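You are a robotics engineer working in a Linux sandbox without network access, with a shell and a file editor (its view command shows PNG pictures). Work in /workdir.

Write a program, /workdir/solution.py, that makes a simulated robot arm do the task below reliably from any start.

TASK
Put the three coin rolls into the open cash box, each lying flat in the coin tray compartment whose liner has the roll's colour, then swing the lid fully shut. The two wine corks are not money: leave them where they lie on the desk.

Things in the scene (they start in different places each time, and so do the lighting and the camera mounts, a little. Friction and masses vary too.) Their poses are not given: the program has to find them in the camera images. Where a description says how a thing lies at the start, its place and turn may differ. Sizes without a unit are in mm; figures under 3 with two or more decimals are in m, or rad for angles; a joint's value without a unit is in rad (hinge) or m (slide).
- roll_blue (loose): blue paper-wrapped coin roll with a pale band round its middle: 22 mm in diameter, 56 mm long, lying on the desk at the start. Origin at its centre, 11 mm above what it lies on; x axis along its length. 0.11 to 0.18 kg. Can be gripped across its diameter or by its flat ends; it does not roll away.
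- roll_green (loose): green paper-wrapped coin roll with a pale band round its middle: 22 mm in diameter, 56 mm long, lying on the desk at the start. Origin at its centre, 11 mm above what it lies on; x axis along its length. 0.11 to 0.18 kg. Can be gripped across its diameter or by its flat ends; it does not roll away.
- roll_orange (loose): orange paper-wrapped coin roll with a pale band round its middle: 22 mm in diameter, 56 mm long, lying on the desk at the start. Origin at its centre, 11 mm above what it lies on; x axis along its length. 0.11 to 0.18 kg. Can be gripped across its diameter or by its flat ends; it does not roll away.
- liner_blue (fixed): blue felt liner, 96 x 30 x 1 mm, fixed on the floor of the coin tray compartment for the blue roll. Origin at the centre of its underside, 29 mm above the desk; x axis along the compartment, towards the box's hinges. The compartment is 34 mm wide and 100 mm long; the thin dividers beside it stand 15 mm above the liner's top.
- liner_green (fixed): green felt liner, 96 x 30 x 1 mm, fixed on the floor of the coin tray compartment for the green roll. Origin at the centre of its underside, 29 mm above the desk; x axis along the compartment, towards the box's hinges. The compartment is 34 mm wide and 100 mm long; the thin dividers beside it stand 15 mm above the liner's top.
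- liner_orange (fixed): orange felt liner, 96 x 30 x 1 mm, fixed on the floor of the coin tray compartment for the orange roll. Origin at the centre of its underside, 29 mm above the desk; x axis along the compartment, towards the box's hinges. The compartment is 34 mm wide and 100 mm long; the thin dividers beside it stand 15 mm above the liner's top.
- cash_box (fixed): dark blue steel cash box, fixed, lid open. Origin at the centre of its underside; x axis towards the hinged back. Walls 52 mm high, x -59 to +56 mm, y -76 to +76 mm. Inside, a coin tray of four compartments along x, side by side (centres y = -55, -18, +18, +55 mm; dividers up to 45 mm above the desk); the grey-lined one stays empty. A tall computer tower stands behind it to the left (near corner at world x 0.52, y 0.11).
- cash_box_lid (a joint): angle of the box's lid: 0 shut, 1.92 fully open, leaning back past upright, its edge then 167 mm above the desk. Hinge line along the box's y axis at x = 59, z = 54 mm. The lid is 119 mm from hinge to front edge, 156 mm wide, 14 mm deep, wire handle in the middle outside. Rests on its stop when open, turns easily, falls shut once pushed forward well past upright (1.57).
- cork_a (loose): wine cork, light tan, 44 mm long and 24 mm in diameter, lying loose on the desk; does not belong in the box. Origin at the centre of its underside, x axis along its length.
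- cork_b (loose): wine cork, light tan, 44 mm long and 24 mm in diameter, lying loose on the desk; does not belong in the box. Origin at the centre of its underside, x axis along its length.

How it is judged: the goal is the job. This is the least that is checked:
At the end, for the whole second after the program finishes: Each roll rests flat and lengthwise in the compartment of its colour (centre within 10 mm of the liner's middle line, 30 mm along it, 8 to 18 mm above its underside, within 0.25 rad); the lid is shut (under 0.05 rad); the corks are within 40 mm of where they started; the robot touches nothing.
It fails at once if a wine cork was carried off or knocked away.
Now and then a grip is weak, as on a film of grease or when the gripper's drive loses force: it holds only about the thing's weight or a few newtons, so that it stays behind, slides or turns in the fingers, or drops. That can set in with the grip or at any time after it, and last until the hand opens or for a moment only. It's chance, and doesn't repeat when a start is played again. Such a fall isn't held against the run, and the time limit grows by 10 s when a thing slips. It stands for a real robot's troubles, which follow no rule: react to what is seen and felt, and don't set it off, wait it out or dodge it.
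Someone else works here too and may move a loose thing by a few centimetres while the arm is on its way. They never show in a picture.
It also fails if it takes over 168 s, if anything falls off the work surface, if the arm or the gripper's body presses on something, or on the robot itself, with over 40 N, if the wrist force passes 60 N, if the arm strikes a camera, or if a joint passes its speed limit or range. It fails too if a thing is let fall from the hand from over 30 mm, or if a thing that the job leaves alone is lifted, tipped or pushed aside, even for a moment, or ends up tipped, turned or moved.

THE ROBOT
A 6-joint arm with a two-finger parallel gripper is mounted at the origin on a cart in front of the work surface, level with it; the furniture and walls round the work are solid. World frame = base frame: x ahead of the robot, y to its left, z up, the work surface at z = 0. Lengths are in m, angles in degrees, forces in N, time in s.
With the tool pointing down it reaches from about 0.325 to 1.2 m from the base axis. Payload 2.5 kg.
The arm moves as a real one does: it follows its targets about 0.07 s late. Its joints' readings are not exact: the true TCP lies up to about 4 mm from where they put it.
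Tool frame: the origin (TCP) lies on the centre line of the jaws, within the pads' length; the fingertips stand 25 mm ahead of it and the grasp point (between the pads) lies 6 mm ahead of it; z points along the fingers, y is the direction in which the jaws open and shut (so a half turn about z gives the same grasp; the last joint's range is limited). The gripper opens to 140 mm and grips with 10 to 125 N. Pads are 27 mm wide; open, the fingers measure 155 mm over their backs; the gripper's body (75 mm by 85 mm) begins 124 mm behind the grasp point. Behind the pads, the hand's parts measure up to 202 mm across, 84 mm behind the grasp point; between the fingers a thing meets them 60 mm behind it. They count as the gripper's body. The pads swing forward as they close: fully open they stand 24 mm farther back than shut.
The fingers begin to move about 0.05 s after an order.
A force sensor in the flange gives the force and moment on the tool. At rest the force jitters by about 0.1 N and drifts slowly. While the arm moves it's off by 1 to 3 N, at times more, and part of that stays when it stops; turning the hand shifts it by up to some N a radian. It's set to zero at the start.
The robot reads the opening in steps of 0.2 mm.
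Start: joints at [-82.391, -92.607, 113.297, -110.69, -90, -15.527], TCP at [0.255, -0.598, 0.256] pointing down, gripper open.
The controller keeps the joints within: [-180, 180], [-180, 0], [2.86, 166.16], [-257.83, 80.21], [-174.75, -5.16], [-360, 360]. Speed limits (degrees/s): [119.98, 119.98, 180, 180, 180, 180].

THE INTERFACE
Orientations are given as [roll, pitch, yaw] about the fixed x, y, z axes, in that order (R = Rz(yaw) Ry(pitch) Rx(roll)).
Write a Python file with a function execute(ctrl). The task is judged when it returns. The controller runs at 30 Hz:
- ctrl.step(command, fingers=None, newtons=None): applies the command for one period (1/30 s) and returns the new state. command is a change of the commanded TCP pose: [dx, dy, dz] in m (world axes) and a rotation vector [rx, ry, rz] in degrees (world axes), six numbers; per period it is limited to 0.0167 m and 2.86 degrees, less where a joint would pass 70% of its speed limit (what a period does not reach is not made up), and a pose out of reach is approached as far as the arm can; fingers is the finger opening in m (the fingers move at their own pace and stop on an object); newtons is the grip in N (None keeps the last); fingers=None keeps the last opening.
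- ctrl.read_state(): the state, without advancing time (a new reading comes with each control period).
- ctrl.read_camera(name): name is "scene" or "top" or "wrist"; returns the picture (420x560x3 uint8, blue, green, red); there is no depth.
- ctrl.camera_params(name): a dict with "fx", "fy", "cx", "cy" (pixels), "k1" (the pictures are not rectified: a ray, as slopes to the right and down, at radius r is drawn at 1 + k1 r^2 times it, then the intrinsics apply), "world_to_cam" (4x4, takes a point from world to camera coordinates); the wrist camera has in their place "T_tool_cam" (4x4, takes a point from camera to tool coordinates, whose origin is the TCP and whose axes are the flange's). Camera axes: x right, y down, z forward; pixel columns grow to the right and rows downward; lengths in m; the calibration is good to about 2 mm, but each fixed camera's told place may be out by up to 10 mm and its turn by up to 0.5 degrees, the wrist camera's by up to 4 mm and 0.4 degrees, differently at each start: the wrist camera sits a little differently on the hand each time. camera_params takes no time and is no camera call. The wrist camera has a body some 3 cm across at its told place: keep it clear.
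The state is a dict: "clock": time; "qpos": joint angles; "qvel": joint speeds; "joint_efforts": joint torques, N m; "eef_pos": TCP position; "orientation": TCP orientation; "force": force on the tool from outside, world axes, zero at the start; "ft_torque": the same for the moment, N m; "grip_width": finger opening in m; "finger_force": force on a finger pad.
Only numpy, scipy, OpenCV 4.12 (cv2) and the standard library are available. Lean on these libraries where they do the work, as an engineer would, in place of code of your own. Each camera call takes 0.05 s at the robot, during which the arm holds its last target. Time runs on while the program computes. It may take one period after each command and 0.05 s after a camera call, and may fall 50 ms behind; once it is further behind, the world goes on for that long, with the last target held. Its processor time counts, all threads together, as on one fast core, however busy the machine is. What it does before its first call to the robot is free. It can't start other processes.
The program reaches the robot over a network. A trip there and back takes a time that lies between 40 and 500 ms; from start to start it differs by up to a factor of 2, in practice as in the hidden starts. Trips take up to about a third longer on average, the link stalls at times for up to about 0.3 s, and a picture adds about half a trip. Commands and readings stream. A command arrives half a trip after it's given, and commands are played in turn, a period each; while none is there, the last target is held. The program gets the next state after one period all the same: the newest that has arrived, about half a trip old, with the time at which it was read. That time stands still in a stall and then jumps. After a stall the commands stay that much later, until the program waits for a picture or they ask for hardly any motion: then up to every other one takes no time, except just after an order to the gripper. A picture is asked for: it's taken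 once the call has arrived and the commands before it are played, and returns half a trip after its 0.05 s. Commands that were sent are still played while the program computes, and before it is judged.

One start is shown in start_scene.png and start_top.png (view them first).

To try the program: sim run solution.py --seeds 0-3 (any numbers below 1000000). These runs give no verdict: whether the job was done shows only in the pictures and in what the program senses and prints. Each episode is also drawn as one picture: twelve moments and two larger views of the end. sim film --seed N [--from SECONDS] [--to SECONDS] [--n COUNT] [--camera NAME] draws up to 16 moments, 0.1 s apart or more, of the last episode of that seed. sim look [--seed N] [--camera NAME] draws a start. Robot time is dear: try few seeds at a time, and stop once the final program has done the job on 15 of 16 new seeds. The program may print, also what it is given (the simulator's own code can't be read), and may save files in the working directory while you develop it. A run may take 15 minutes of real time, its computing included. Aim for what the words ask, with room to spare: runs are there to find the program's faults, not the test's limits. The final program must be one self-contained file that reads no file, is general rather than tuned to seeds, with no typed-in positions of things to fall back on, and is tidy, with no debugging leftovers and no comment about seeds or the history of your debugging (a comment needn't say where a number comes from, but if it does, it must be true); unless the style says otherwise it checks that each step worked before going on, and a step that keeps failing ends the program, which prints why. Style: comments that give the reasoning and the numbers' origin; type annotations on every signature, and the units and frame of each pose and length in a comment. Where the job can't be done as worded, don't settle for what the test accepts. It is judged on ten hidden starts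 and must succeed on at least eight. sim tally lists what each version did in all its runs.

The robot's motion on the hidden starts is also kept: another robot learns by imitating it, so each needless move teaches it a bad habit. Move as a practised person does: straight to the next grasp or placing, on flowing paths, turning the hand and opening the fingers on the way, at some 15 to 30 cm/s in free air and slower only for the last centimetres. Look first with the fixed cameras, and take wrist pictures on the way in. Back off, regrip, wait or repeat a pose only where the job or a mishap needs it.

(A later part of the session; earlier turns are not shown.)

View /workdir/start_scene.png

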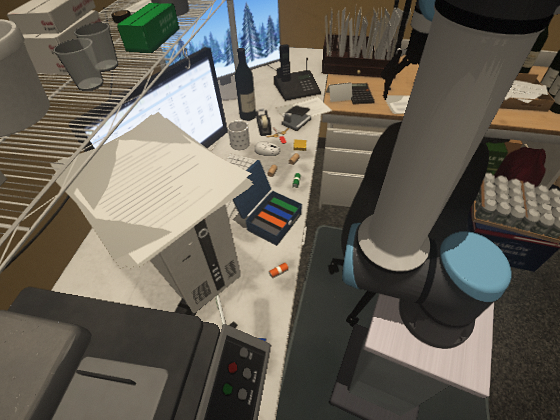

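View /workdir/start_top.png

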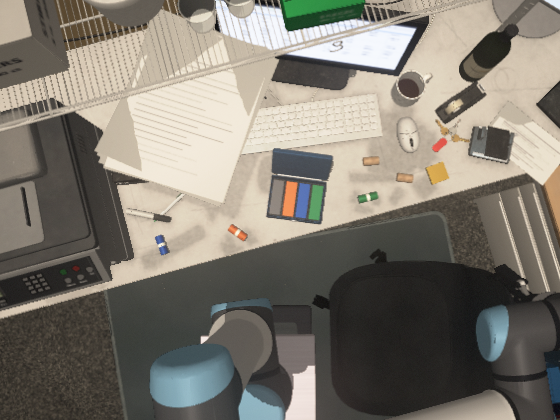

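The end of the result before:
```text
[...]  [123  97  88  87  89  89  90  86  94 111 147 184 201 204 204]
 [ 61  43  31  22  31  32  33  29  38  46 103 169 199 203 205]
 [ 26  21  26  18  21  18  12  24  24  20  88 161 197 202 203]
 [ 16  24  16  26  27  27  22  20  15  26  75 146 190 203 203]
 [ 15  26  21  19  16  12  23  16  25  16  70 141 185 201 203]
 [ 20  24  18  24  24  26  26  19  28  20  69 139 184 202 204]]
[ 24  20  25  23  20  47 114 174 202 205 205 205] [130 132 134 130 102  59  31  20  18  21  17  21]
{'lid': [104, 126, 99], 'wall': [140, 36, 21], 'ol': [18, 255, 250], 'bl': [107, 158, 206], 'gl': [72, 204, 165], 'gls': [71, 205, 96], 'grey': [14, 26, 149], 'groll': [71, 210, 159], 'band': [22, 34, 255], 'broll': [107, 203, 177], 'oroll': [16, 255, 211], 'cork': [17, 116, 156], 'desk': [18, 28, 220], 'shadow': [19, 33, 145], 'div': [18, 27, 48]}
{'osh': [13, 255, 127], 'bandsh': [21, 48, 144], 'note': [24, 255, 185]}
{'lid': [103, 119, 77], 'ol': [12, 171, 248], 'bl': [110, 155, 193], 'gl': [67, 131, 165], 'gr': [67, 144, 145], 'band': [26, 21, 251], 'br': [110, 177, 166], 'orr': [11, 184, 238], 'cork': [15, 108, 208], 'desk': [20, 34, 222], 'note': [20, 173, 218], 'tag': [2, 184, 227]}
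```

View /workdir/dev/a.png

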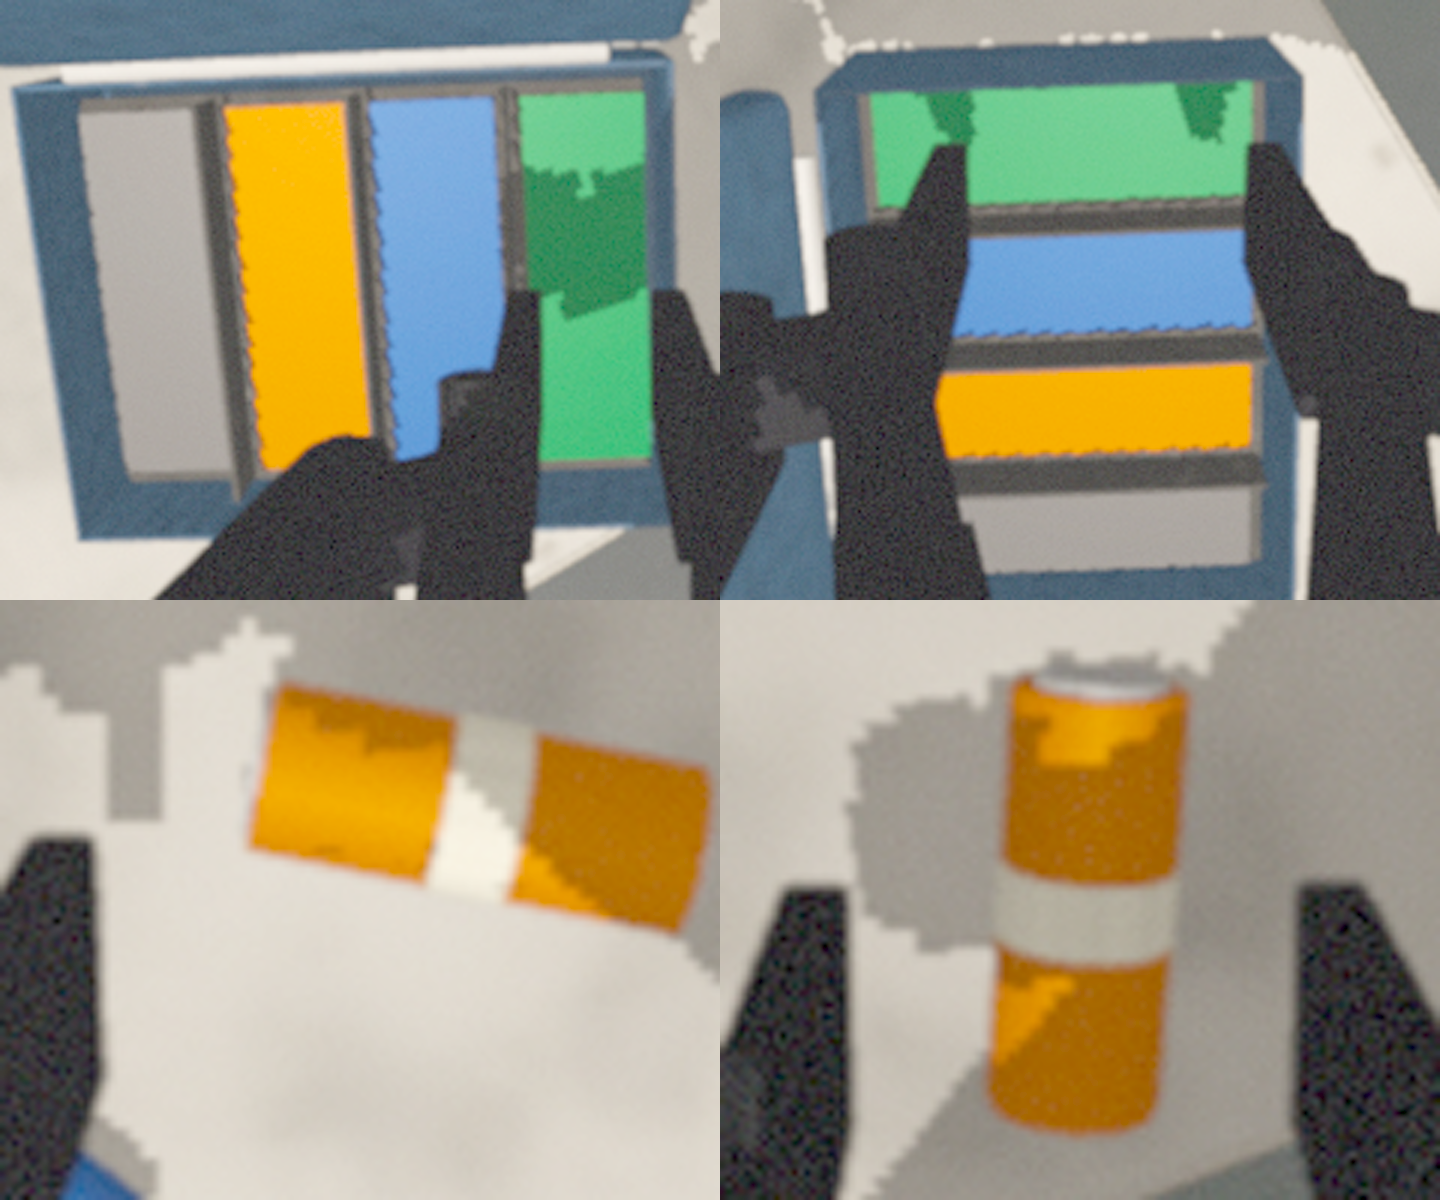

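```bash
cd /workdir/dev; cat > p1.py <<'E'
"""Sort three coin rolls into the cash box by colour, then swing its lid shut.

The top camera gives the layout; wrist pictures taken on the way in refine it.
The arm is too stiff (about 28 N per mm, measured against the desk) and its
readings too late to feel its way, so every move is checked beforehand against a
model of the hand and its surroundings, and the force sensor is only a backstop.

Units are m, rad, s and N unless a comment says otherwise. Frames:
  world  the robot's base frame, z = 0 on the desk
  tool   origin at the TCP, z along the fingers, y along the jaws' travel
  box    origin under the box's centre, x towards the hinges, z up
  roll   origin at the roll's centre, x along its length
"""
from __future__ import annotations

import itertools
from typing import Any, Callable, Iterable, NamedTuple

import cv2
import numpy as np
from scipy.interpolate import BSpline
from scipy.optimize import least_squares
from scipy.spatial.transform import Rotation

Array = np.ndarray
Frame = np.ndarray  # 4x4, takes a point (m) from a thing's own frame to the world
Pose = np.ndarray   # the hand, world: TCP x, y, z (m), yaw, lean about x, lean about y (rad)

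# ------------------------------------------------------------------ the things
# Sizes in m, from the task's description unless noted.
COLOURS = ("blue", "green", "orange")
ROLL_RADIUS, ROLL_LENGTH = 0.011, 0.056
BAND_WIDTH = 0.010                            # measured in wrist pictures
CORK_RADIUS, CORK_LENGTH = 0.012, 0.044
# Box frame, m.
SLOT_Y = (-0.055, -0.0183, 0.0183, 0.055)     # four evenly spaced compartments
SLOT_HALF_WIDTH = 0.017
LINER_HALF = (0.048, 0.015)
LINER_TOP, DIVIDER_TOP, WALL_TOP = 0.030, 0.045, 0.052
BOX_OUTER = (0.059, 0.076)                    # half sizes
BOX_INNER = (0.050, 0.072)                    # half sizes of the four compartments together
HINGE = (0.059, 0.0, 0.054)
LID_LENGTH, LID_WIDTH, LID_DEPTH = 0.119, 0.156, 0.014
LID_OPEN = 1.92                               # rad

# Tool frame, m, from the robot's description.
TIP_SHUT = 0.025
PAD_HALF_WIDTH = 0.0135
PAD_THICKNESS = 0.0075                        # (155 mm over the backs - 140 mm) / 2


class TaskFailed(Exception):
    """A step cannot be done; the message says why."""


# -------------------------------------------------------------------- geometry
def frame(position: Iterable[float] = (0, 0, 0), yaw: float = 0.0, pitch: float = 0.0,
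          roll: float = 0.0) -> Frame:
    """Transform with rotation Rz(yaw) Ry(pitch) Rx(roll); position in m, parent frame."""
    out = np.eye(4)
    out[:3, :3] = Rotation.from_euler("xyz", (roll, pitch, yaw)).as_matrix()
    out[:3, 3] = tuple(position)
    return out


def apply(transform: Frame, points: Any) -> Array:
    """Points (..., 3), in m, taken through a transform."""
    return np.asarray(points, float) @ transform[:3, :3].T + transform[:3, 3]


def heading(transform: Frame) -> float:
    """Direction of a frame's x axis about its parent's z axis, rad."""
    return float(np.arctan2(transform[1, 0], transform[0, 0]))


def grid(xs: Iterable[float], ys: Iterable[float], zs: Iterable[float]) -> Array:
    """Every combination of the coordinates, as (n, 3) points."""
    return np.array(list(itertools.product(xs, ys, zs)), float)


def tip_reach(opening: float) -> float:
    """Tool z of the fingertips (m) at an opening (m).

    The pads ride on swinging links; 0.1 m links, upright at 10 mm of opening,
    give the stated 24 mm of retreat when fully open.
    """
    return TIP_SHUT - 0.1 + float(np.sqrt(0.1 ** 2 - (opening / 2 - 0.005) ** 2))


def finger_parts(opening: float) -> list[Array]:
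    """Outline points of each finger's pad and linkage; tool frame, m.

    The knuckle stands (202 - 140) / 2 = 31 mm outside the pad's face; the other
    sizes are matched to the fingers' outline in wrist pictures.
    """
    face, tip = opening / 2, tip_reach(opening)
    sides = (-PAD_HALF_WIDTH, PAD_HALF_WIDTH)
    pad = np.vstack([
        grid(np.linspace(*sides, 9), (face, face + PAD_THICKNESS), [tip]),
        grid(sides, [face + PAD_THICKNESS / 2], [tip]),
        grid(sides, (face, face + 0.010), [tip - 0.020]),
        grid(sides, (face, face + 0.013), [tip - 0.040]),
        grid(sides, (face, face + 0.016), [tip - 0.065])])
    linkage = np.vstack([
        grid(sides, (face, face + 0.031), (tip - 0.065, tip - 0.085)),
        grid((-0.019, 0.019), [face / 2 + 0.048], [-0.095]),
        grid((-0.019, 0.019), (0.010, 0.064), [-0.130])])
    return [part * (1, side, 1) for side in (-1, 1) for part in (pad, linkage)]


def lid_frame(box: Frame, angle: float) -> Frame:
    """The lid at a hinge angle (rad): origin on the hinge, -x to its front edge, z outwards."""
    return box @ frame(HINGE, pitch=angle)


def over_tray(box: Frame, point: Array) -> bool:
    """Whether a point (world, m) lies over the box."""
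    return bool(np.all(np.abs(apply(np.linalg.inv(box), point)[:2]) < BOX_OUTER))


# ---------------------------------------------------------------------- vision
# OpenCV hue, saturation and value bounds after white balance, set from sample pictures.
HSV_RANGES = {
    "blue": ((103, 120, 50), (124, 255, 255)),
    "green": ((55, 80, 35), (88, 255, 255)),
    "orange": ((4, 135, 70), (24, 255, 255)),
    "cork": ((6, 48, 70), (22, 134, 255)),
    "pale": ((0, 0, 75), (180, 75, 255)),
}
# Blue, green, red weights of a signal that is high on a surface and low beside it.
CONTRASTS = {"blue": (1, -0.6, -0.4), "green": (0, 1, -1), "orange": (-1, 0, 1),
             "pale": (0.33, 0.33, 0.33)}


class View:
    """A white-balanced picture and the camera that took it."""

    def __init__(self, picture: Array, params: dict[str, Any], camera: Frame) -> None:
        self.camera = camera
        self.eye = camera[:3, 3]                                  # world, m
        self.focal = np.array([params["fx"], params["fy"]])       # px
        self.centre = np.array([params["cx"], params["cy"]])      # px
        self.k1 = params["k1"]
        # The light's tint changes; the desk and papers are nearly neutral, so they show it.
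        sparse = np.ascontiguousarray(picture[::4, ::4])
        neutral = cv2.inRange(cv2.cvtColor(sparse, cv2.COLOR_BGR2HSV), (0, 0, 110), (180, 80, 250))
        tint = np.array(cv2.mean(sparse, neutral)[:3]) if neutral.any() else np.ones(3)
        self.picture = cv2.transform(picture, np.diag(tint.min() / tint))
        self.hsv = cv2.cvtColor(self.picture, cv2.COLOR_BGR2HSV)
        self.clear = np.ones(picture.shape[:2], np.uint8)         # 0 where something is in front

    def project(self, points: Array) -> Array:
        """Pixels (..., 2) of world points (..., 3), m."""
        local = (points - self.eye) @ self.camera[:3, :3]
        slopes = local[..., :2] / np.maximum(local[..., 2:], 1e-3)
        # Far outside the picture the lens model would fold back into it.
        radius2 = np.minimum((slopes ** 2).sum(-1, keepdims=True), 2.0)
        return slopes * (1 + self.k1 * radius2) * self.focal + self.centre

    def mask(self, surface: str) -> Array:
        """1 where the picture has the surface's colour, else 0."""
        return cv2.inRange(self.hsv, *HSV_RANGES[surface]) // 255

    def hide(self, points: Array) -> None:
        """Ignore what lies behind the hull of world points (m), and 3 px round it."""
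        hull = cv2.convexHull(np.round(self.project(points)).astype(np.int32))
        cv2.fillConvexPoly(self.clear, hull, 0)
        cv2.polylines(self.clear, [hull], True, 0, 6)

    def at_height(self, point: Array, height: float) -> Array:
        """Where the line of sight through a point has the given z; world, m."""
        return self.eye + (point - self.eye) * (height - self.eye[2]) / (point[2] - self.eye[2])


def sample(image: Array, pixels: Array) -> Array:
    """An image's values at (rows, columns, 2) pixel places; 0 outside it."""
    return cv2.remap(image.astype(np.float32), pixels.astype(np.float32), None, cv2.INTER_LINEAR)


class Plan:
    """A view redrawn on a level plane over the desk: columns along world x, rows along y."""

    CELL = 0.002                 # m
    CORNER = (0.30, -0.62)       # world, m; with SHAPE, the free desk in front of the robot
    SHAPE = (240, 512)           # cells along x and y

    def __init__(self, view: View, height: float) -> None:
        self.view, self.height = view, height                     # world z, m
        # The mapping is smooth, so every fourth cell is projected and the rest interpolated.
        cells = np.stack(np.meshgrid(*(np.arange(1.5, n, 4) for n in self.SHAPE)), -1)
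        self.pixels = cv2.resize(view.project(self.world(cells)).astype(np.float32), self.SHAPE)

    def world(self, cells: Any) -> Array:
        """World points (m) of (column, row) cells."""
        flat = np.asarray(cells) * self.CELL + self.CORNER
        return np.concatenate([flat, np.full_like(flat[..., :1], self.height)], -1)

    def mask(self, surface: str) -> Array:
        """Share of each cell that has the surface's colour."""
        return sample(self.view.mask(surface), self.pixels)

    def patches(self, surface: str) -> list[tuple[Frame, float, float]]:
        """Each patch of a colour: its frame (x along it), length and width (m)."""
        solid = cv2.morphologyEx((self.mask(surface) > 0.5).astype(np.uint8), cv2.MORPH_OPEN,
                                 cv2.getStructuringElement(cv2.MORPH_ELLIPSE, (5, 5)))
        found = []
        for contour in cv2.findContours(solid, cv2.RETR_EXTERNAL, cv2.CHAIN_APPROX_SIMPLE)[0]:
            centre, (a, b), degrees = cv2.minAreaRect(contour)
            yaw = np.radians((degrees + (90 if a >= b else 180)) % 180 - 90)
            found.append((frame(self.world(centre), yaw),
                          (max(a, b) + 1) * self.CELL, (min(a, b) + 1) * self.CELL))
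        return found


class Edge(NamedTuple):
    """Points where a surface ends, and the direction out of it; world, m."""
    surface: str
    points: Array
    outward: Array


def falling_edge(profiles: Array, allowed: Array, steps: Array) -> tuple[Array, Array]:
    """Where each profile drops hardest (px, on the scale of steps), and whether it does.

    Steps are 0.5 px apart. A drop counts if the signal at least halves within
    4 px: a shadow's border takes off less than that.
    """
    high, low = profiles[:, :-8], profiles[:, 8:]
    drop = (high - low) * (allowed[:, :-8] & (low < 0.5 * high))
    best = drop.argmax(1)
    window = np.take_along_axis(profiles, best[:, None] + np.arange(9), 1)
    slope = np.maximum(-np.diff(window), 1e-3) ** 2
    return steps[best] + slope @ (np.arange(8) / 2 + 0.25) / slope.sum(1), drop.max(1) > 20


def edge_normals(view: View, edge: Edge) -> tuple[Array, Array]:
    """An edge's pixels, and the unit normals that point out of its surface in the picture."""
    pixels = view.project(edge.points)
    normals = np.gradient(pixels, axis=0)[:, ::-1] * (1, -1)
    outward = view.project(edge.points + 1e-3 * edge.outward) - pixels
    normals *= np.sign((normals * outward).sum(1, keepdims=True))
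    return pixels, normals / (np.linalg.norm(normals, axis=1, keepdims=True) + 1e-9)


def fit_edges(view: View, model: Callable[[Array], list[Edge]], spread: Iterable[float],
              reaches: Iterable[float]) -> tuple[Array, float]:
    """Fit a model's edges to the picture, searching each of the reaches (px) in turn.

    The parameters are changes to a first guess, held to it by their expected
    spread. Returns them and the share of the model's points that found their edge.
    """
    spread = np.array(spread)
    change = np.zeros(len(spread))                                # in spreads
    colour = view.picture.astype(np.float32)
    layers = {s: cv2.merge([cv2.transform(colour, np.array([CONTRASTS[s]], float)),
                            view.mask(s).astype(np.float32), view.clear.astype(np.float32)])
              for s in {edge.surface for edge in model(change)}}

    def pixels_at(values: Array) -> Array:
        return view.project(np.vstack([edge.points for edge in model(values * spread)]))

    share = 0.0
    for reach in reaches:
        steps = np.arange(-reach - 2, reach + 2.1, 0.5)
        normals, lines = [], []
        for edge in model(change * spread):
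            pixels, normal = edge_normals(view, edge)
            across = (pixels[:, None] + steps[:, None] * normal[:, None]).astype(np.float32)
            lines.append(cv2.remap(layers[edge.surface], across, None, cv2.INTER_LINEAR))
            normals.append(normal)
        signal, inside, clear = np.moveaxis(np.vstack(lines), -1, 0)
        allowed = (inside > 0.5) & (clear > 0.99) & (np.roll(clear, -8, 1) > 0.99)
        offsets, found = falling_edge(signal, allowed, steps)
        if not found.any():
            return change * spread, 0.0
        here = pixels_at(change)
        slopes = np.stack([((pixels_at(change + 0.01 * unit) - here) * np.vstack(normals)).sum(1)
                           for unit in np.eye(len(spread))], 1) / 0.01
        matrix = np.vstack([slopes[found], np.eye(len(spread))])
        target = np.concatenate([offsets[found], -change])
        fit = least_squares(lambda x: matrix @ x - target, np.linalg.lstsq(matrix, target)[0],
                            lambda x: matrix, loss="soft_l1", f_scale=0.5, max_nfev=12)
        change = change + fit.x
        share = float((np.abs(fit.fun[:-len(spread)]) < 1.2).sum() / len(found))
    return change * spread, share


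def liner_edges(box: Frame, slots: dict[str, int], eye: Array) -> list[Edge]:
    """The liners' outlines from an eye (world, m), cut back where a wall or divider hides them."""
    eye = apply(np.linalg.inv(box), eye)                          # box frame from here on
    surfaces = {slot: colour for colour, slot in slots.items()}
    edges = []
    for slot, axis, side in itertools.product(range(4), (0, 1), (-1, 1)):
        centre = (0.0, SLOT_Y[slot])
        rim = centre[axis] + side * (BOX_INNER[0], SLOT_HALF_WIDTH)[axis]
        top = DIVIDER_TOP if axis == 1 and 0 <= slot + side < 4 else WALL_TOP
        hidden_from = eye[axis] + (rim - eye[axis]) * (eye[2] - LINER_TOP) / (eye[2] - top)
        points = np.full(((3, 14)[axis], 3), LINER_TOP)
        points[:, axis] = side * min(side * centre[axis] + LINER_HALF[axis], side * hidden_from)
        points[:, 1 - axis] = centre[1 - axis] + np.linspace(-1, 1, len(points)) * (0.007, 0.043)[axis]
        edges.append(Edge(surfaces.get(slot, "pale"), apply(box, points), side * box[:3, axis]))
    return edges


def roll_edges(roll: Frame, colour: str, eye: Array, band_only: bool) -> list[Edge]:
    """A roll's outline from an eye (world, m). Against its own liner only the band stands out."""
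    centre, axis = roll[:3, 3], roll[:3, 0]
    across = np.cross(axis, eye - centre)
    across /= np.linalg.norm(across)
    turn = np.linspace(-0.8, 0.8, 5)[:, None]                     # rad round the side facing the eye
    arc = centre + ROLL_RADIUS * (np.cos(turn) * np.cross(across, axis) + np.sin(turn) * across)
    edges = []
    for side in (-1, 1):
        flank = centre + side * ROLL_RADIUS * across
        edges.append(Edge(colour, arc + side * BAND_WIDTH / 2 * axis, -side * axis))
        if band_only:
            along = np.array([[-0.002], [0.0], [0.002]])
            edges.append(Edge("pale", flank + along * axis, side * across))
        else:
            along = np.outer((-1, 1), np.linspace(0.009, 0.024, 4)).reshape(-1, 1)
            edges.append(Edge(colour, flank + np.sort(along, 0) * axis, side * across))
            edges.append(Edge(colour, arc + side * ROLL_LENGTH / 2 * axis, side * axis))
    return edges


def fit_box(view: View, guess: Frame, slots: dict[str, int], spread: Iterable[float],
            reaches: Iterable[float]) -> tuple[Frame, float]:
    """The box's frame and the share of edges found; spread is x, y, z (m) and yaw, box frame."""
    change, share = fit_edges(
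        view, lambda c: liner_edges(guess @ frame(c[:3], c[3]), slots, view.eye), spread, reaches)
    return guess @ frame(change[:3], change[3]), share


def fit_roll(view: View, guess: Frame, colour: str, spread: Iterable[float],
             reaches: Iterable[float], band_only: bool = False) -> tuple[Frame, float]:
    """A roll's frame and the share of edges found; spread is x, y, z (m), yaw, pitch, roll frame."""
    change, share = fit_edges(
        view, lambda c: roll_edges(guess @ frame(c[:3], *c[3:]), colour, view.eye, band_only),
        spread, reaches)
    return guess @ frame(change[:3], *change[3:]), share


def find_box(view: View) -> tuple[Frame, dict[str, int]]:
    """The box's frame and each colour's compartment, from a view of the whole tray."""
    masks = [view.mask(colour) for colour in COLOURS]
    liners = grid(np.linspace(-0.035, 0.035, 8), SLOT_Y, [LINER_TOP]).reshape(8, 4, 3)
    walls = grid((-0.053, 0.053), np.linspace(-0.074, 0.074, 16), [WALL_TOP])[None]
    guesses = []
    for liner, length, width in Plan(view, LINER_TOP).patches("green"):
        if not (0.075 < length < 0.115 and 0.018 < width < 0.042):
            continue
        # Try the green liner as each compartment: the right one puts every colour
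        # in a compartment of its own and the dark walls where they are seen.
        for y in SLOT_Y:
            box = liner @ frame((0, -y, -LINER_TOP))
            cover = np.array([sample(m, view.project(apply(box, liners))).mean(0) for m in masks])
            if cover.max(1).min() > 0.4 and len(set(cover.argmax(1))) == len(COLOURS):
                brightness = sample(view.hsv[..., 2], view.project(apply(box, walls))).mean()
                guesses.append((brightness, box, dict(zip(COLOURS, cover.argmax(1).tolist()))))
    if not guesses:
        raise TaskFailed("the cash box's three coloured liners are not to be seen")
    _, box, slots = min(guesses, key=lambda guess: guess[0])
    return fit_box(view, box, slots, (0.01, 0.01, 1e-5, 0.1), (2, 1))[0], slots


def spot_roll(plan: Plan, colour: str) -> Frame | None:
    """Rough frame of a roll on a plan: a pale band with the colour on both sides of it."""
    wrap, pale = (cv2.blur(plan.mask(surface), (3, 3)) for surface in (colour, "pale"))
    cells = np.argwhere((pale > 0.4) & (cv2.blur(wrap, (17, 17)) > 0.2))[:, None, ::-1]
    if not len(cells):
        return None
    yaws = np.radians(np.arange(-90, 90, 7.5))
    axes = np.stack([np.cos(yaws), np.sin(yaws)], 1) / plan.CELL

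    def cover(mask: Array, xs: Iterable[float], ys: Iterable[float]) -> Array:
        """Mean of a mask over roll-frame places (m), for every cell and yaw."""
        return np.mean([sample(mask, cells + x * axes + y * axes[:, ::-1] * (-1, 1))
                        for x in xs for y in ys], 0)

    halves = [cover(wrap, (side * 0.011, side * 0.022), (-0.006, 0.006)) for side in (-1, 1)]
    score = np.minimum(*halves) * cover(pale, [0.0], (-0.006, 0.0, 0.006))
    if score.max() < 0.35:
        return None
    near_best = np.linalg.norm(cells - cells[score.max(1).argmax()], axis=2) < 6
    weight = np.maximum(score - 0.8 * score.max(), 0) * near_best
    return frame(plan.world(np.average(cells[:, 0], 0, weight.sum(1))),
                 np.angle(weight.sum(0) @ np.exp(2j * yaws)) / 2)


def find_roll(plan: Plan, colour: str, box: Frame, slots: dict[str, int]) -> Frame | None:
    """A roll's frame wherever it lies, on the desk or in the box; None if it is not seen."""
    view, roll = plan.view, spot_roll(plan, colour)
    if roll is None:
        return None
    pixels_per_m = view.focal[0] / np.linalg.norm(roll[:3, 3] - view.eye)
    raised = view.at_height(roll[:3, 3], box[2, 3] + LINER_TOP + ROLL_RADIUS)
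    spread, on_own_liner = (0.01, 0.01, 0.003, 0.2, 1e-4), False
    if over_tray(box, raised):
        # It may have come to rest on a divider or a wall, higher up and aslant.
        roll[:3, 3], spread = raised, (0.01, 0.01, 0.01, 0.2, 0.2)
        on_own_liner = abs(apply(np.linalg.inv(box), raised)[1] - SLOT_Y[slots[colour]]) < 0.010
    reaches = np.ceil(np.array([0.006, 0.003, 0.002]) * pixels_per_m)
    roll, share = fit_roll(view, roll, colour, spread, reaches, on_own_liner)
    return roll if share > 0.5 else None


def find_corks(plan: Plan) -> list[Frame]:
    """Frames of the tan patches that have a cork's size, give or take blur and perspective."""
    return [cork for cork, length, width in plan.patches("cork")
            if 0.036 < length < 0.062 and 0.017 < width < 0.036]


def mount_error(view: View, opening: float) -> Array | None:
    """How far the wrist camera sits from where a tool-frame view has it; tool frame, m.

    The fingertips' places are known, so their ends and inner faces show the
    shift. None if the background is too dark to make out the black fingers.
    """
    face, tip = opening / 2, tip_reach(opening)
    edges = []
    for side in (-1, 1):
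        inner = grid(np.linspace(-0.006, 0.008, 8), [side * face], [tip])
        end = grid([PAD_HALF_WIDTH], side * (face + np.linspace(0.0015, 0.004, 4)), [tip])
        edges += [Edge("finger", inner, np.array([0, side, 0])),
                  Edge("finger", end, np.array([-1, 0, 0]))]
    value = view.hsv[..., 2]
    steps = np.arange(-14, 14.1, 0.5)       # px; 4 mm and 0.4 degrees of error make 9 px
    shift = np.zeros(3)                     # of the fingers as seen, tool frame, m
    # The tips' ends are narrow, so the inner faces have to place them first.
    for chosen in (edges[::2], edges, edges):
        rows, offsets = [np.eye(3) * 0.1 / 0.004], [-shift * 0.1 / 0.004]
        for edge in chosen:
            points = edge.points + shift
            pixels, normals = edge_normals(view, edge._replace(points=points))
            lines = sample(value, pixels[:, None] + steps[:, None] * normals[:, None])
            offset, found = falling_edge(lines, np.roll(lines, -8, 1) < 60, steps)
            if found.mean() < 0.5:
                return None
            rows.append([[((view.project(points + 1e-4 * unit) - pixels) * normals).sum(1).mean()
                          / 1e-4 for unit in np.eye(3)]])
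            offsets.append([np.median(offset[found])])
        shift = shift + np.linalg.lstsq(np.vstack(rows), np.concatenate(offsets))[0]
    return -shift if np.linalg.norm(shift) < 0.009 else None
E
cat > t3.py <<'E'
from p1 import *
import glob,pickle,time
np.set_printoptions(precision=1,suppress=True)
ds=[pickle.load(open(f,'rb')) for f in sorted(glob.glob('cap_*.pkl'))]
sh=lambda F:None if F is None else [*(F[:3,3]*1e3).round(1).tolist(),round(float(np.degrees(heading(F))),1)]
for i,d in list(enumerate(ds))[::-1]:
    t=time.process_time();v=View(d['top'],d['top_p'],np.linalg.inv(d['top_p']['world_to_cam']));box,slots=find_box(v);pl=Plan(v,.011)
    print(i,sh(box),list(slots.values()),[sh(find_roll(pl,c,box,slots)) for c in COLOURS],[sh(c)[:2] for c in find_corks(pl)],round(time.process_time()-t,2))
ims=[]
for d in pickle.load(open(sorted(glob.glob('ex_*.pkl'))[-1],'rb')):
    p=d['p'];s=d['s'];w=s['grip_width'];e=mount_error(View(d['im'],p,p['T_tool_cam']),w);print(d['tag'],e if e is None else e*1e3)
    if d['tag']=='hover75':E=e
for d in pickle.load(open(sorted(glob.glob('ex_*.pkl'))[-1],'rb')):
    p=d['p'];s=d['s'];w=s['grip_width'];T=frame(s['eef_pos'],*np.radians(s['orientation'])[::-1])
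    v=View(d['im'],p,T@frame(E)@p['T_tool_cam'])
    for q in finger_parts(w):v.hide(apply(T,q))
    pl=Plan(v,.011);b,shr=fit_box(v,box,slots,(.01,.01,.003,.05),(16,5,3))
    if d['tag']=='survey':box=b
    rs=[find_roll(pl,c,box,slots) for c in COLOURS]
    print(d['tag'],sh(b),round(shr,2),[sh(r) for r in rs],[sh(c) for c in find_corks(pl)])
    im=d['im'].copy();im[v.clear==0,2]|=70;im=cv2.resize(im,None,fx=1.6,fy=1.6)
    pts=[e.points for e in liner_edges(b,slots,v.eye)]+[apply(b,grid((-.059,-.056,-.05,.05,.056),(-.076,-.072,0,.072,.076),[.052])),apply(lid_frame(b,1.92),grid((0,-.119),(-.078,0,.078),(0,.014)))]
    for u in v.project(np.vstack(pts)):cv2.circle(im,tuple(((u+.5)*1.6).astype(int).tolist()),1,(255,0,255),-1)
    ims.append(im)
cv2.imwrite('a.png',np.vstack([np.hstack([ims[0],ims[2]]),np.hstack(ims[4:6])]))
E
python3 t3.py
```

View /workdir/dev/a.png

```text
11 [505.9, -46.7, -0.0, -16.2] [1, 2, 3] [[586.3, -394.5, 10.7, -81.0], [406.0, 124.9, 10.7, 16.0], [628.0, -295.3, 10.7, 62.2]] [[401.4, 63.4], [524.0, -259.0], [686.0, -572.0]] 0.11
10 [527.3, -59.6, 0.0, 9.3] [0, 2, 1] [[464.6, 107.9, 10.7, -89.5], [561.2, -224.4, 10.7, 46.2], [620.6, -255.2, 10.7, 64.5]] [[407.7, 99.2], [598.9, -380.6]] 0.08
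9 [530.8, -57.4, 0.0, -12.4] [1, 3, 0] [[623.4, -210.0, 10.7, -49.5], [586.7, -402.0, 10.7, -87.4], [636.4, -289.8, 10.7, 8.8]] [[378.3, 181.5], [432.0, 80.0]] 0.08
8 [543.7, -114.1, 0.0, 9.7] [1, 3, 0] [[437.7, 140.9, 10.7, 63.6], [417.5, 237.5, 10.7, -40.4], [624.1, -264.7, 10.7, 76.7]] [[585.5, -341.3], [578.9, -412.8]] 0.08
7 [525.4, -45.4, 0.0, -9.3] [3, 1, 0] [[620.8, -338.5, 10.7, 81.8], [541.9, -264.3, 10.6, -25.5], [474.1, 184.5, 10.7, -52.6]] [[437.2, 78.6], [553.1, -432.4]] 0.08
6 [509.0, -39.3, 0.0, -4.2] [2, 0, 1] [[648.4, -280.0, 10.7, -79.2], [528.4, -204.9, 10.7, -78.1], [572.5, -280.0, 10.7, -57.0]] [[415.9, 182.2], [410.2, 79.5], [734.8, -533.6]] 0.07
5 [515.4, -31.9, 0.0, -7.6] [0, 2, 3] [[558.2, -251.9, 10.7, -46.3], [619.4, -319.5, 10.7, 27.2], [436.6, 244.8, 10.7, -26.5]] [[408.5, 117.0], [542.4, -323.4]] 0.08
4 [503.8, -23.2, 0.0, -14.8] [2, 3, 1] [[603.3, -269.4, 10.6, -33.3], [597.6, -201.8, 10.6, -32.2], [589.1, -380.3, 10.7, -55.6]] [[420.1, 254.7], [408.6, 106.5]] 0.07
3 [540.5, -69.4, -0.0, -14.1] [2, 1, 0] [[628.7, -361.7, 10.7, -19.3], [429.5, 107.0, 10.7, 83.3], [620.7, -206.3, 10.8, 82.1]] [[399.8, 199.7], [558.0, -376.0], [739.4, -528.4]] 0.07
2 [521.8, -54.5, 0.0, 2.9] [1, 3, 0] [[559.9, -193.9, 10.7, -85.2], [594.8, -284.5, 10.7, -12.6], [423.2, 64.0, 10.7, -28.5]] [[406.6, 232.8], [548.0, -334.0], [700.0, -587.0]] 0.08
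1 [513.7, -108.2, 0.0, 15.5] [3, 1, 2] [[552.1, -384.4, 10.7, 6.3], [464.9, 34.5, 10.7, -30.0], [434.5, 137.1, 10.7, 7.6]] [[534.7, -308.8], [622.9, -332.9], [718.6, -515.6]] 0.07
0 [518.5, -37.3, 0.0, -17.1] [1, 0, 2] [[596.9, -278.0, 10.7, -42.1], [567.2, -202.1, 10.7, -16.5], [528.7, -321.7, 10.7, -12.0]] [[392.4, 188.4], [421.0, 122.6]] 0.07
survey None
s75 None
hover75 [0.1 0.  4.3]
hover45 [-0.2  0.   5.4]
box22 [-0.4  0.   5.9]
box56 [ 0.2 -0.   4.2]
touch [-0.4 -0.   6.4]
survey [516.9, -39.8, 2.9, -16.8] 0.72 [[599.6, -278.6, -9.5, -41.9], [569.3, -198.7, -18.2, -16.5], [528.7, -325.3, -14.5, -11.6]] []
s75 [518.5, -41.9, 0.9, -17.0] 0.54 [[598.9, -280.1, -8.6, -42.0], [568.4, -200.0, -14.9, -16.8], [527.5, -326.4, -11.5, -11.6]] []
hover75 [516.9, -39.8, 2.9, -16.8] 0.0 [None, None, [528.2, -318.1, -5.2, -11.8]] []
hover45 [516.9, -39.8, 2.9, -16.8] 0.0 [[595.5, -276.0, -2.8, -41.8], [563.7, -195.1, -6.3, -16.2], [524.8, -322.1, -1.1, -11.5]] []
box22 [516.2, -36.2, -1.2, -17.2] 0.6 [[565.2, -73.5, 71.2, -17.4], [564.2, -206.6, -9.1, -16.6], [524.0, -330.1, -5.2, -12.0]] [[406.2, 185.6, 11.0, -74.1]]
box56 [516.2, -39.6, 1.9, -17.5] 0.4 [[598.7, -282.0, 1.1, -42.3], [570.0, -204.6, -5.1, -16.8], None] [[423.3, 123.2, 11.0, 39.8]]
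touch [516.9, -39.8, 2.9, -16.8] 0.0 [[595.8, -273.9, -0.2, -41.7], None, [524.6, -319.2, -2.1, -11.3]] []
```

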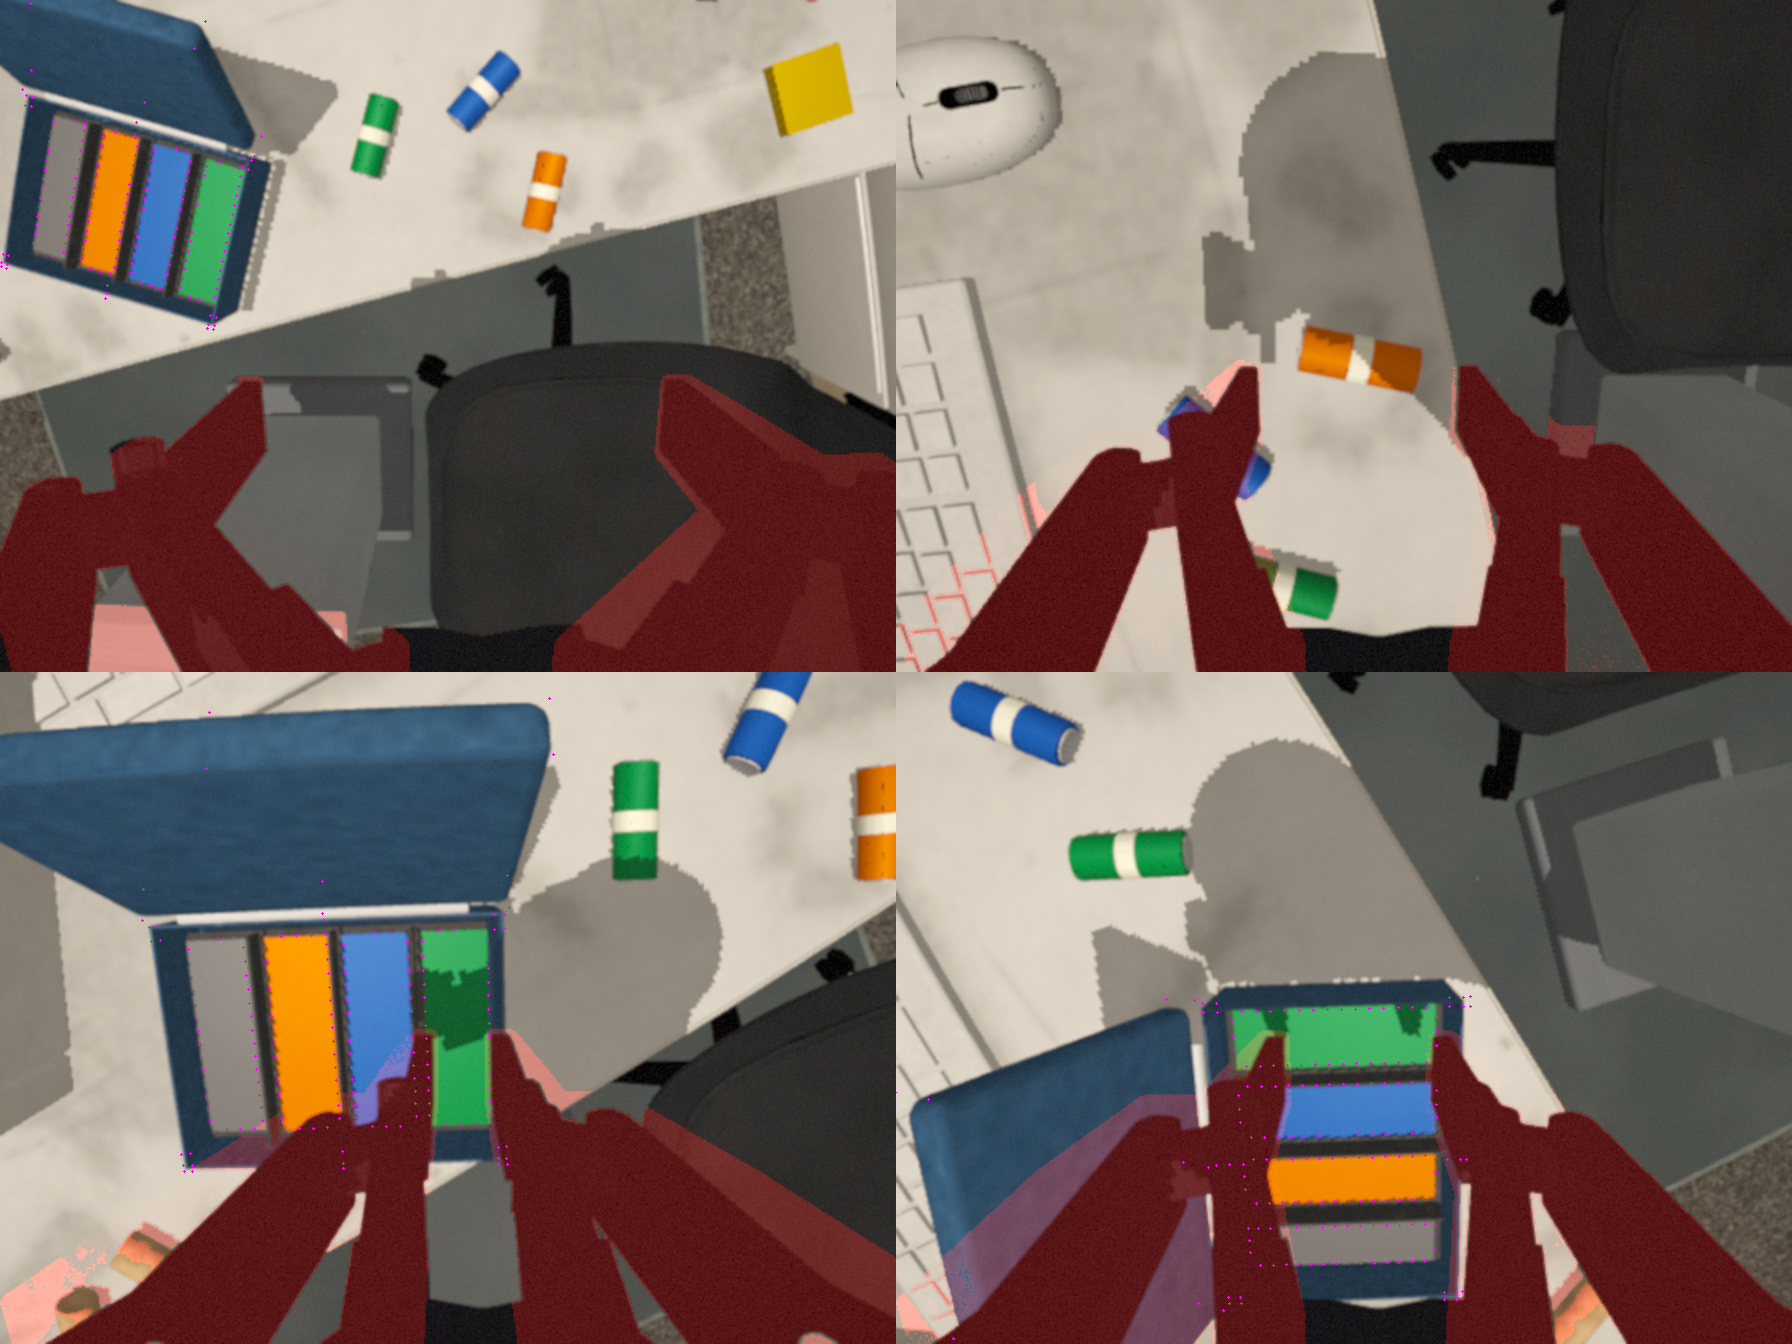

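```bash
cd /workdir/dev; cat > t4.py <<'E'
from p1 import *
import p1,glob,pickle,time
np.set_printoptions(precision=2,suppress=True,linewidth=170)
ds=[pickle.load(open(f,'rb')) for f in sorted(glob.glob('cap_*.pkl'))]
def cr(pr,o):
    g=np.abs(np.diff(pr));k=g.argmax();k=np.clip(k,2,len(g)-3);w=g[k-2:k+3]**2;return o+k+.5+w@np.arange(-2,3)/w.sum()
R=[]
for d in ds:
    g=d['wrist'].mean(2);l=cr(g[250:268,150:180].mean(0),150);r=cr(g[250:268,398:428].mean(0),398);v=cr(g[220:252,int(l)-8:int(l)-2].mean(1),220)
    R.append([(l+r)/2-288.75,r-l-249.5,v-235.1])
print(np.array(R).T,np.mean(R,0))
d=ds[0];v=View(d['top'],d['top_p'],np.linalg.inv(d['top_p']['world_to_cam']));box,slots=find_box(v)
obs=[];bo=[]
for d in pickle.load(open(sorted(glob.glob('ex_*.pkl'))[-1],'rb')):
    p=d['p'];s=d['s'];w=s['grip_width'];T=frame(s['eef_pos'],*np.radians(s['orientation'])[::-1])
    v=View(d['im'],p,T@frame((0,0,.003))@p['T_tool_cam'])
    for q in finger_parts(w):v.hide(apply(T,q))
    pl=Plan(v,.011)
    for i,c in enumerate(COLOURS):
        r=find_roll(pl,c,box,slots)
        if r is not None and r[2,3]<.03:
            obs.append((v,T,i,v.project(r[:3,3])))
            if d['tag'][:3] in('hov','tou'):
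                r[:3,3]=v.at_height(r[:3,3],.0125);o=[]
                for e in roll_edges(r,c,v.eye,False):
                    px,n=edge_normals(v,e);st=np.arange(-6,6.1,.5);l=sample(v.picture@np.array(CONTRASTS[c],float),px[:,None]+st[:,None]*n[:,None]);of,f=falling_edge(l,l>-999,st);o.append(np.median(of[f]))
                print(d['tag'],c,'band,side,end mm',np.reshape(o,(2,3)).mean(0)*(v.eye[2]-.0125)/.375)
    b,shr=fit_box(v,box,slots,(.01,.01,.003,.05),(16,5,3))
    if shr>.3:
        o=[]
        for k,e in enumerate(liner_edges(b,slots,v.eye)):
            px,n=edge_normals(v,e);st=np.arange(-5,5.1,.5);A=px[:,None]+st[:,None]*n[:,None];l=sample(v.picture@np.array(CONTRASTS[e.surface],float),A);of,f=falling_edge(l,sample(v.mask(e.surface),A)>.5,st);f&=sample(v.clear,A).min(1)>.9
            o.append(np.median(of[f]) if f.any() else np.nan);bo.append((v,T,k,f,px+of[:,None]*n,n))
        print(d['tag'],np.array(o))
def res(x):
    def setv(v,T): v.camera=T@frame(x[:3]*1e-3)@p['T_tool_cam']@frame((0,0,0),*np.radians(x[3:6]));v.focal=np.ones(2)*p['fx']*(1+x[6]/100);v.k1=p['k1']+x[7]/100
    r=[]
    for v,T,i,u in obs:setv(v,T);r+=list(3*(v.project(np.array([*x[8+2*i:10+2*i],12.5])*1e-3)-u))
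    c={}
    for v,T,k,f,u,n in bo:
        if id(v) not in c:setv(v,T);c[id(v)]=liner_edges(frame((x[14]*1e-3,x[15]*1e-3,.0015),np.radians(x[16])),slots,v.eye)
        r+=list(((v.project(c[id(v)][k].points)-u)*n).sum(1)[f]+x[17])
    return np.r_[r,x[:8]*W]
for W in([.1]*3+[1]*3+[100,100],[.1]*3+[1]*3+[.1,.1]):
    f=least_squares(res,[0]*8+[596,-278,567,-202,528,-322,517,-38,-17,0],loss='soft_l1');print(f.x,f.cost,f.fun[:2*len(obs)].std()/3)
E
python3 t4.py
```

```text
[[-0.08 -6.39 -1.57 -0.18 -1.51  0.19  0.4  -3.1  -3.41 -6.23  1.61  1.3 ]
 [-0.59 -1.34  0.17 -2.77 -5.33 -3.67  1.48 -0.4  -0.68 -4.07 -0.55 -3.66]
 [ 2.77  1.71 -1.19  1.76 -4.15 -8.24  0.59 -0.23 -0.41  0.45 -2.5   1.81]] [-1.58 -1.79 -0.63]
survey [-0.29 -0.16  1.79  1.05 -0.12  0.11 -0.06  1.04 -0.   -0.07  0.55  0.31  0.4    nan  1.91  0.35]
s75 [-0.21 -0.02  2.31  1.04  0.1   0.14 -0.22  1.06  0.3   0.02  0.94 -0.17   nan   nan   nan   nan]
hover75 orange band,side,end mm [-0.03 -0.79 -1.8 ]
hover45 blue band,side,end mm [-0.   -0.6  -1.66]
hover45 green band,side,end mm [-0.3  -0.95 -1.8 ]
hover45 orange band,side,end mm [ 0.05 -0.44 -1.42]
box22 [ 0.2   0.14 -0.12  0.12   nan  0.3   0.01  1.04   nan -0.31  1.06  0.02   nan   nan  2.48  0.62]
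box56 [-0.69 -0.21  1.97  1.55   nan   nan -0.57  1.51 -0.04   nan  0.33  0.3    nan   nan  2.17  0.12]
touch blue band,side,end mm [ 0.03 -0.6  -1.38]
touch orange band,side,end mm [ 0.05 -0.74 -1.38]
[   0.      0.      0.     -0.36    0.05   -0.04   -0.47   -0.01  595.8  -278.18  565.63 -202.1   528.09 -322.27  515.87  -37.71  -16.22    1.03] 386.45195894719166 1.0762981941455478
[   0.      0.      0.     -0.29    0.15   -0.08   -0.8    -1.17  596.05 -278.98  565.5  -202.37  527.72 -323.01  516.05  -37.34  -16.56    1.07] 285.69246263180867 0.7775963329759924
```

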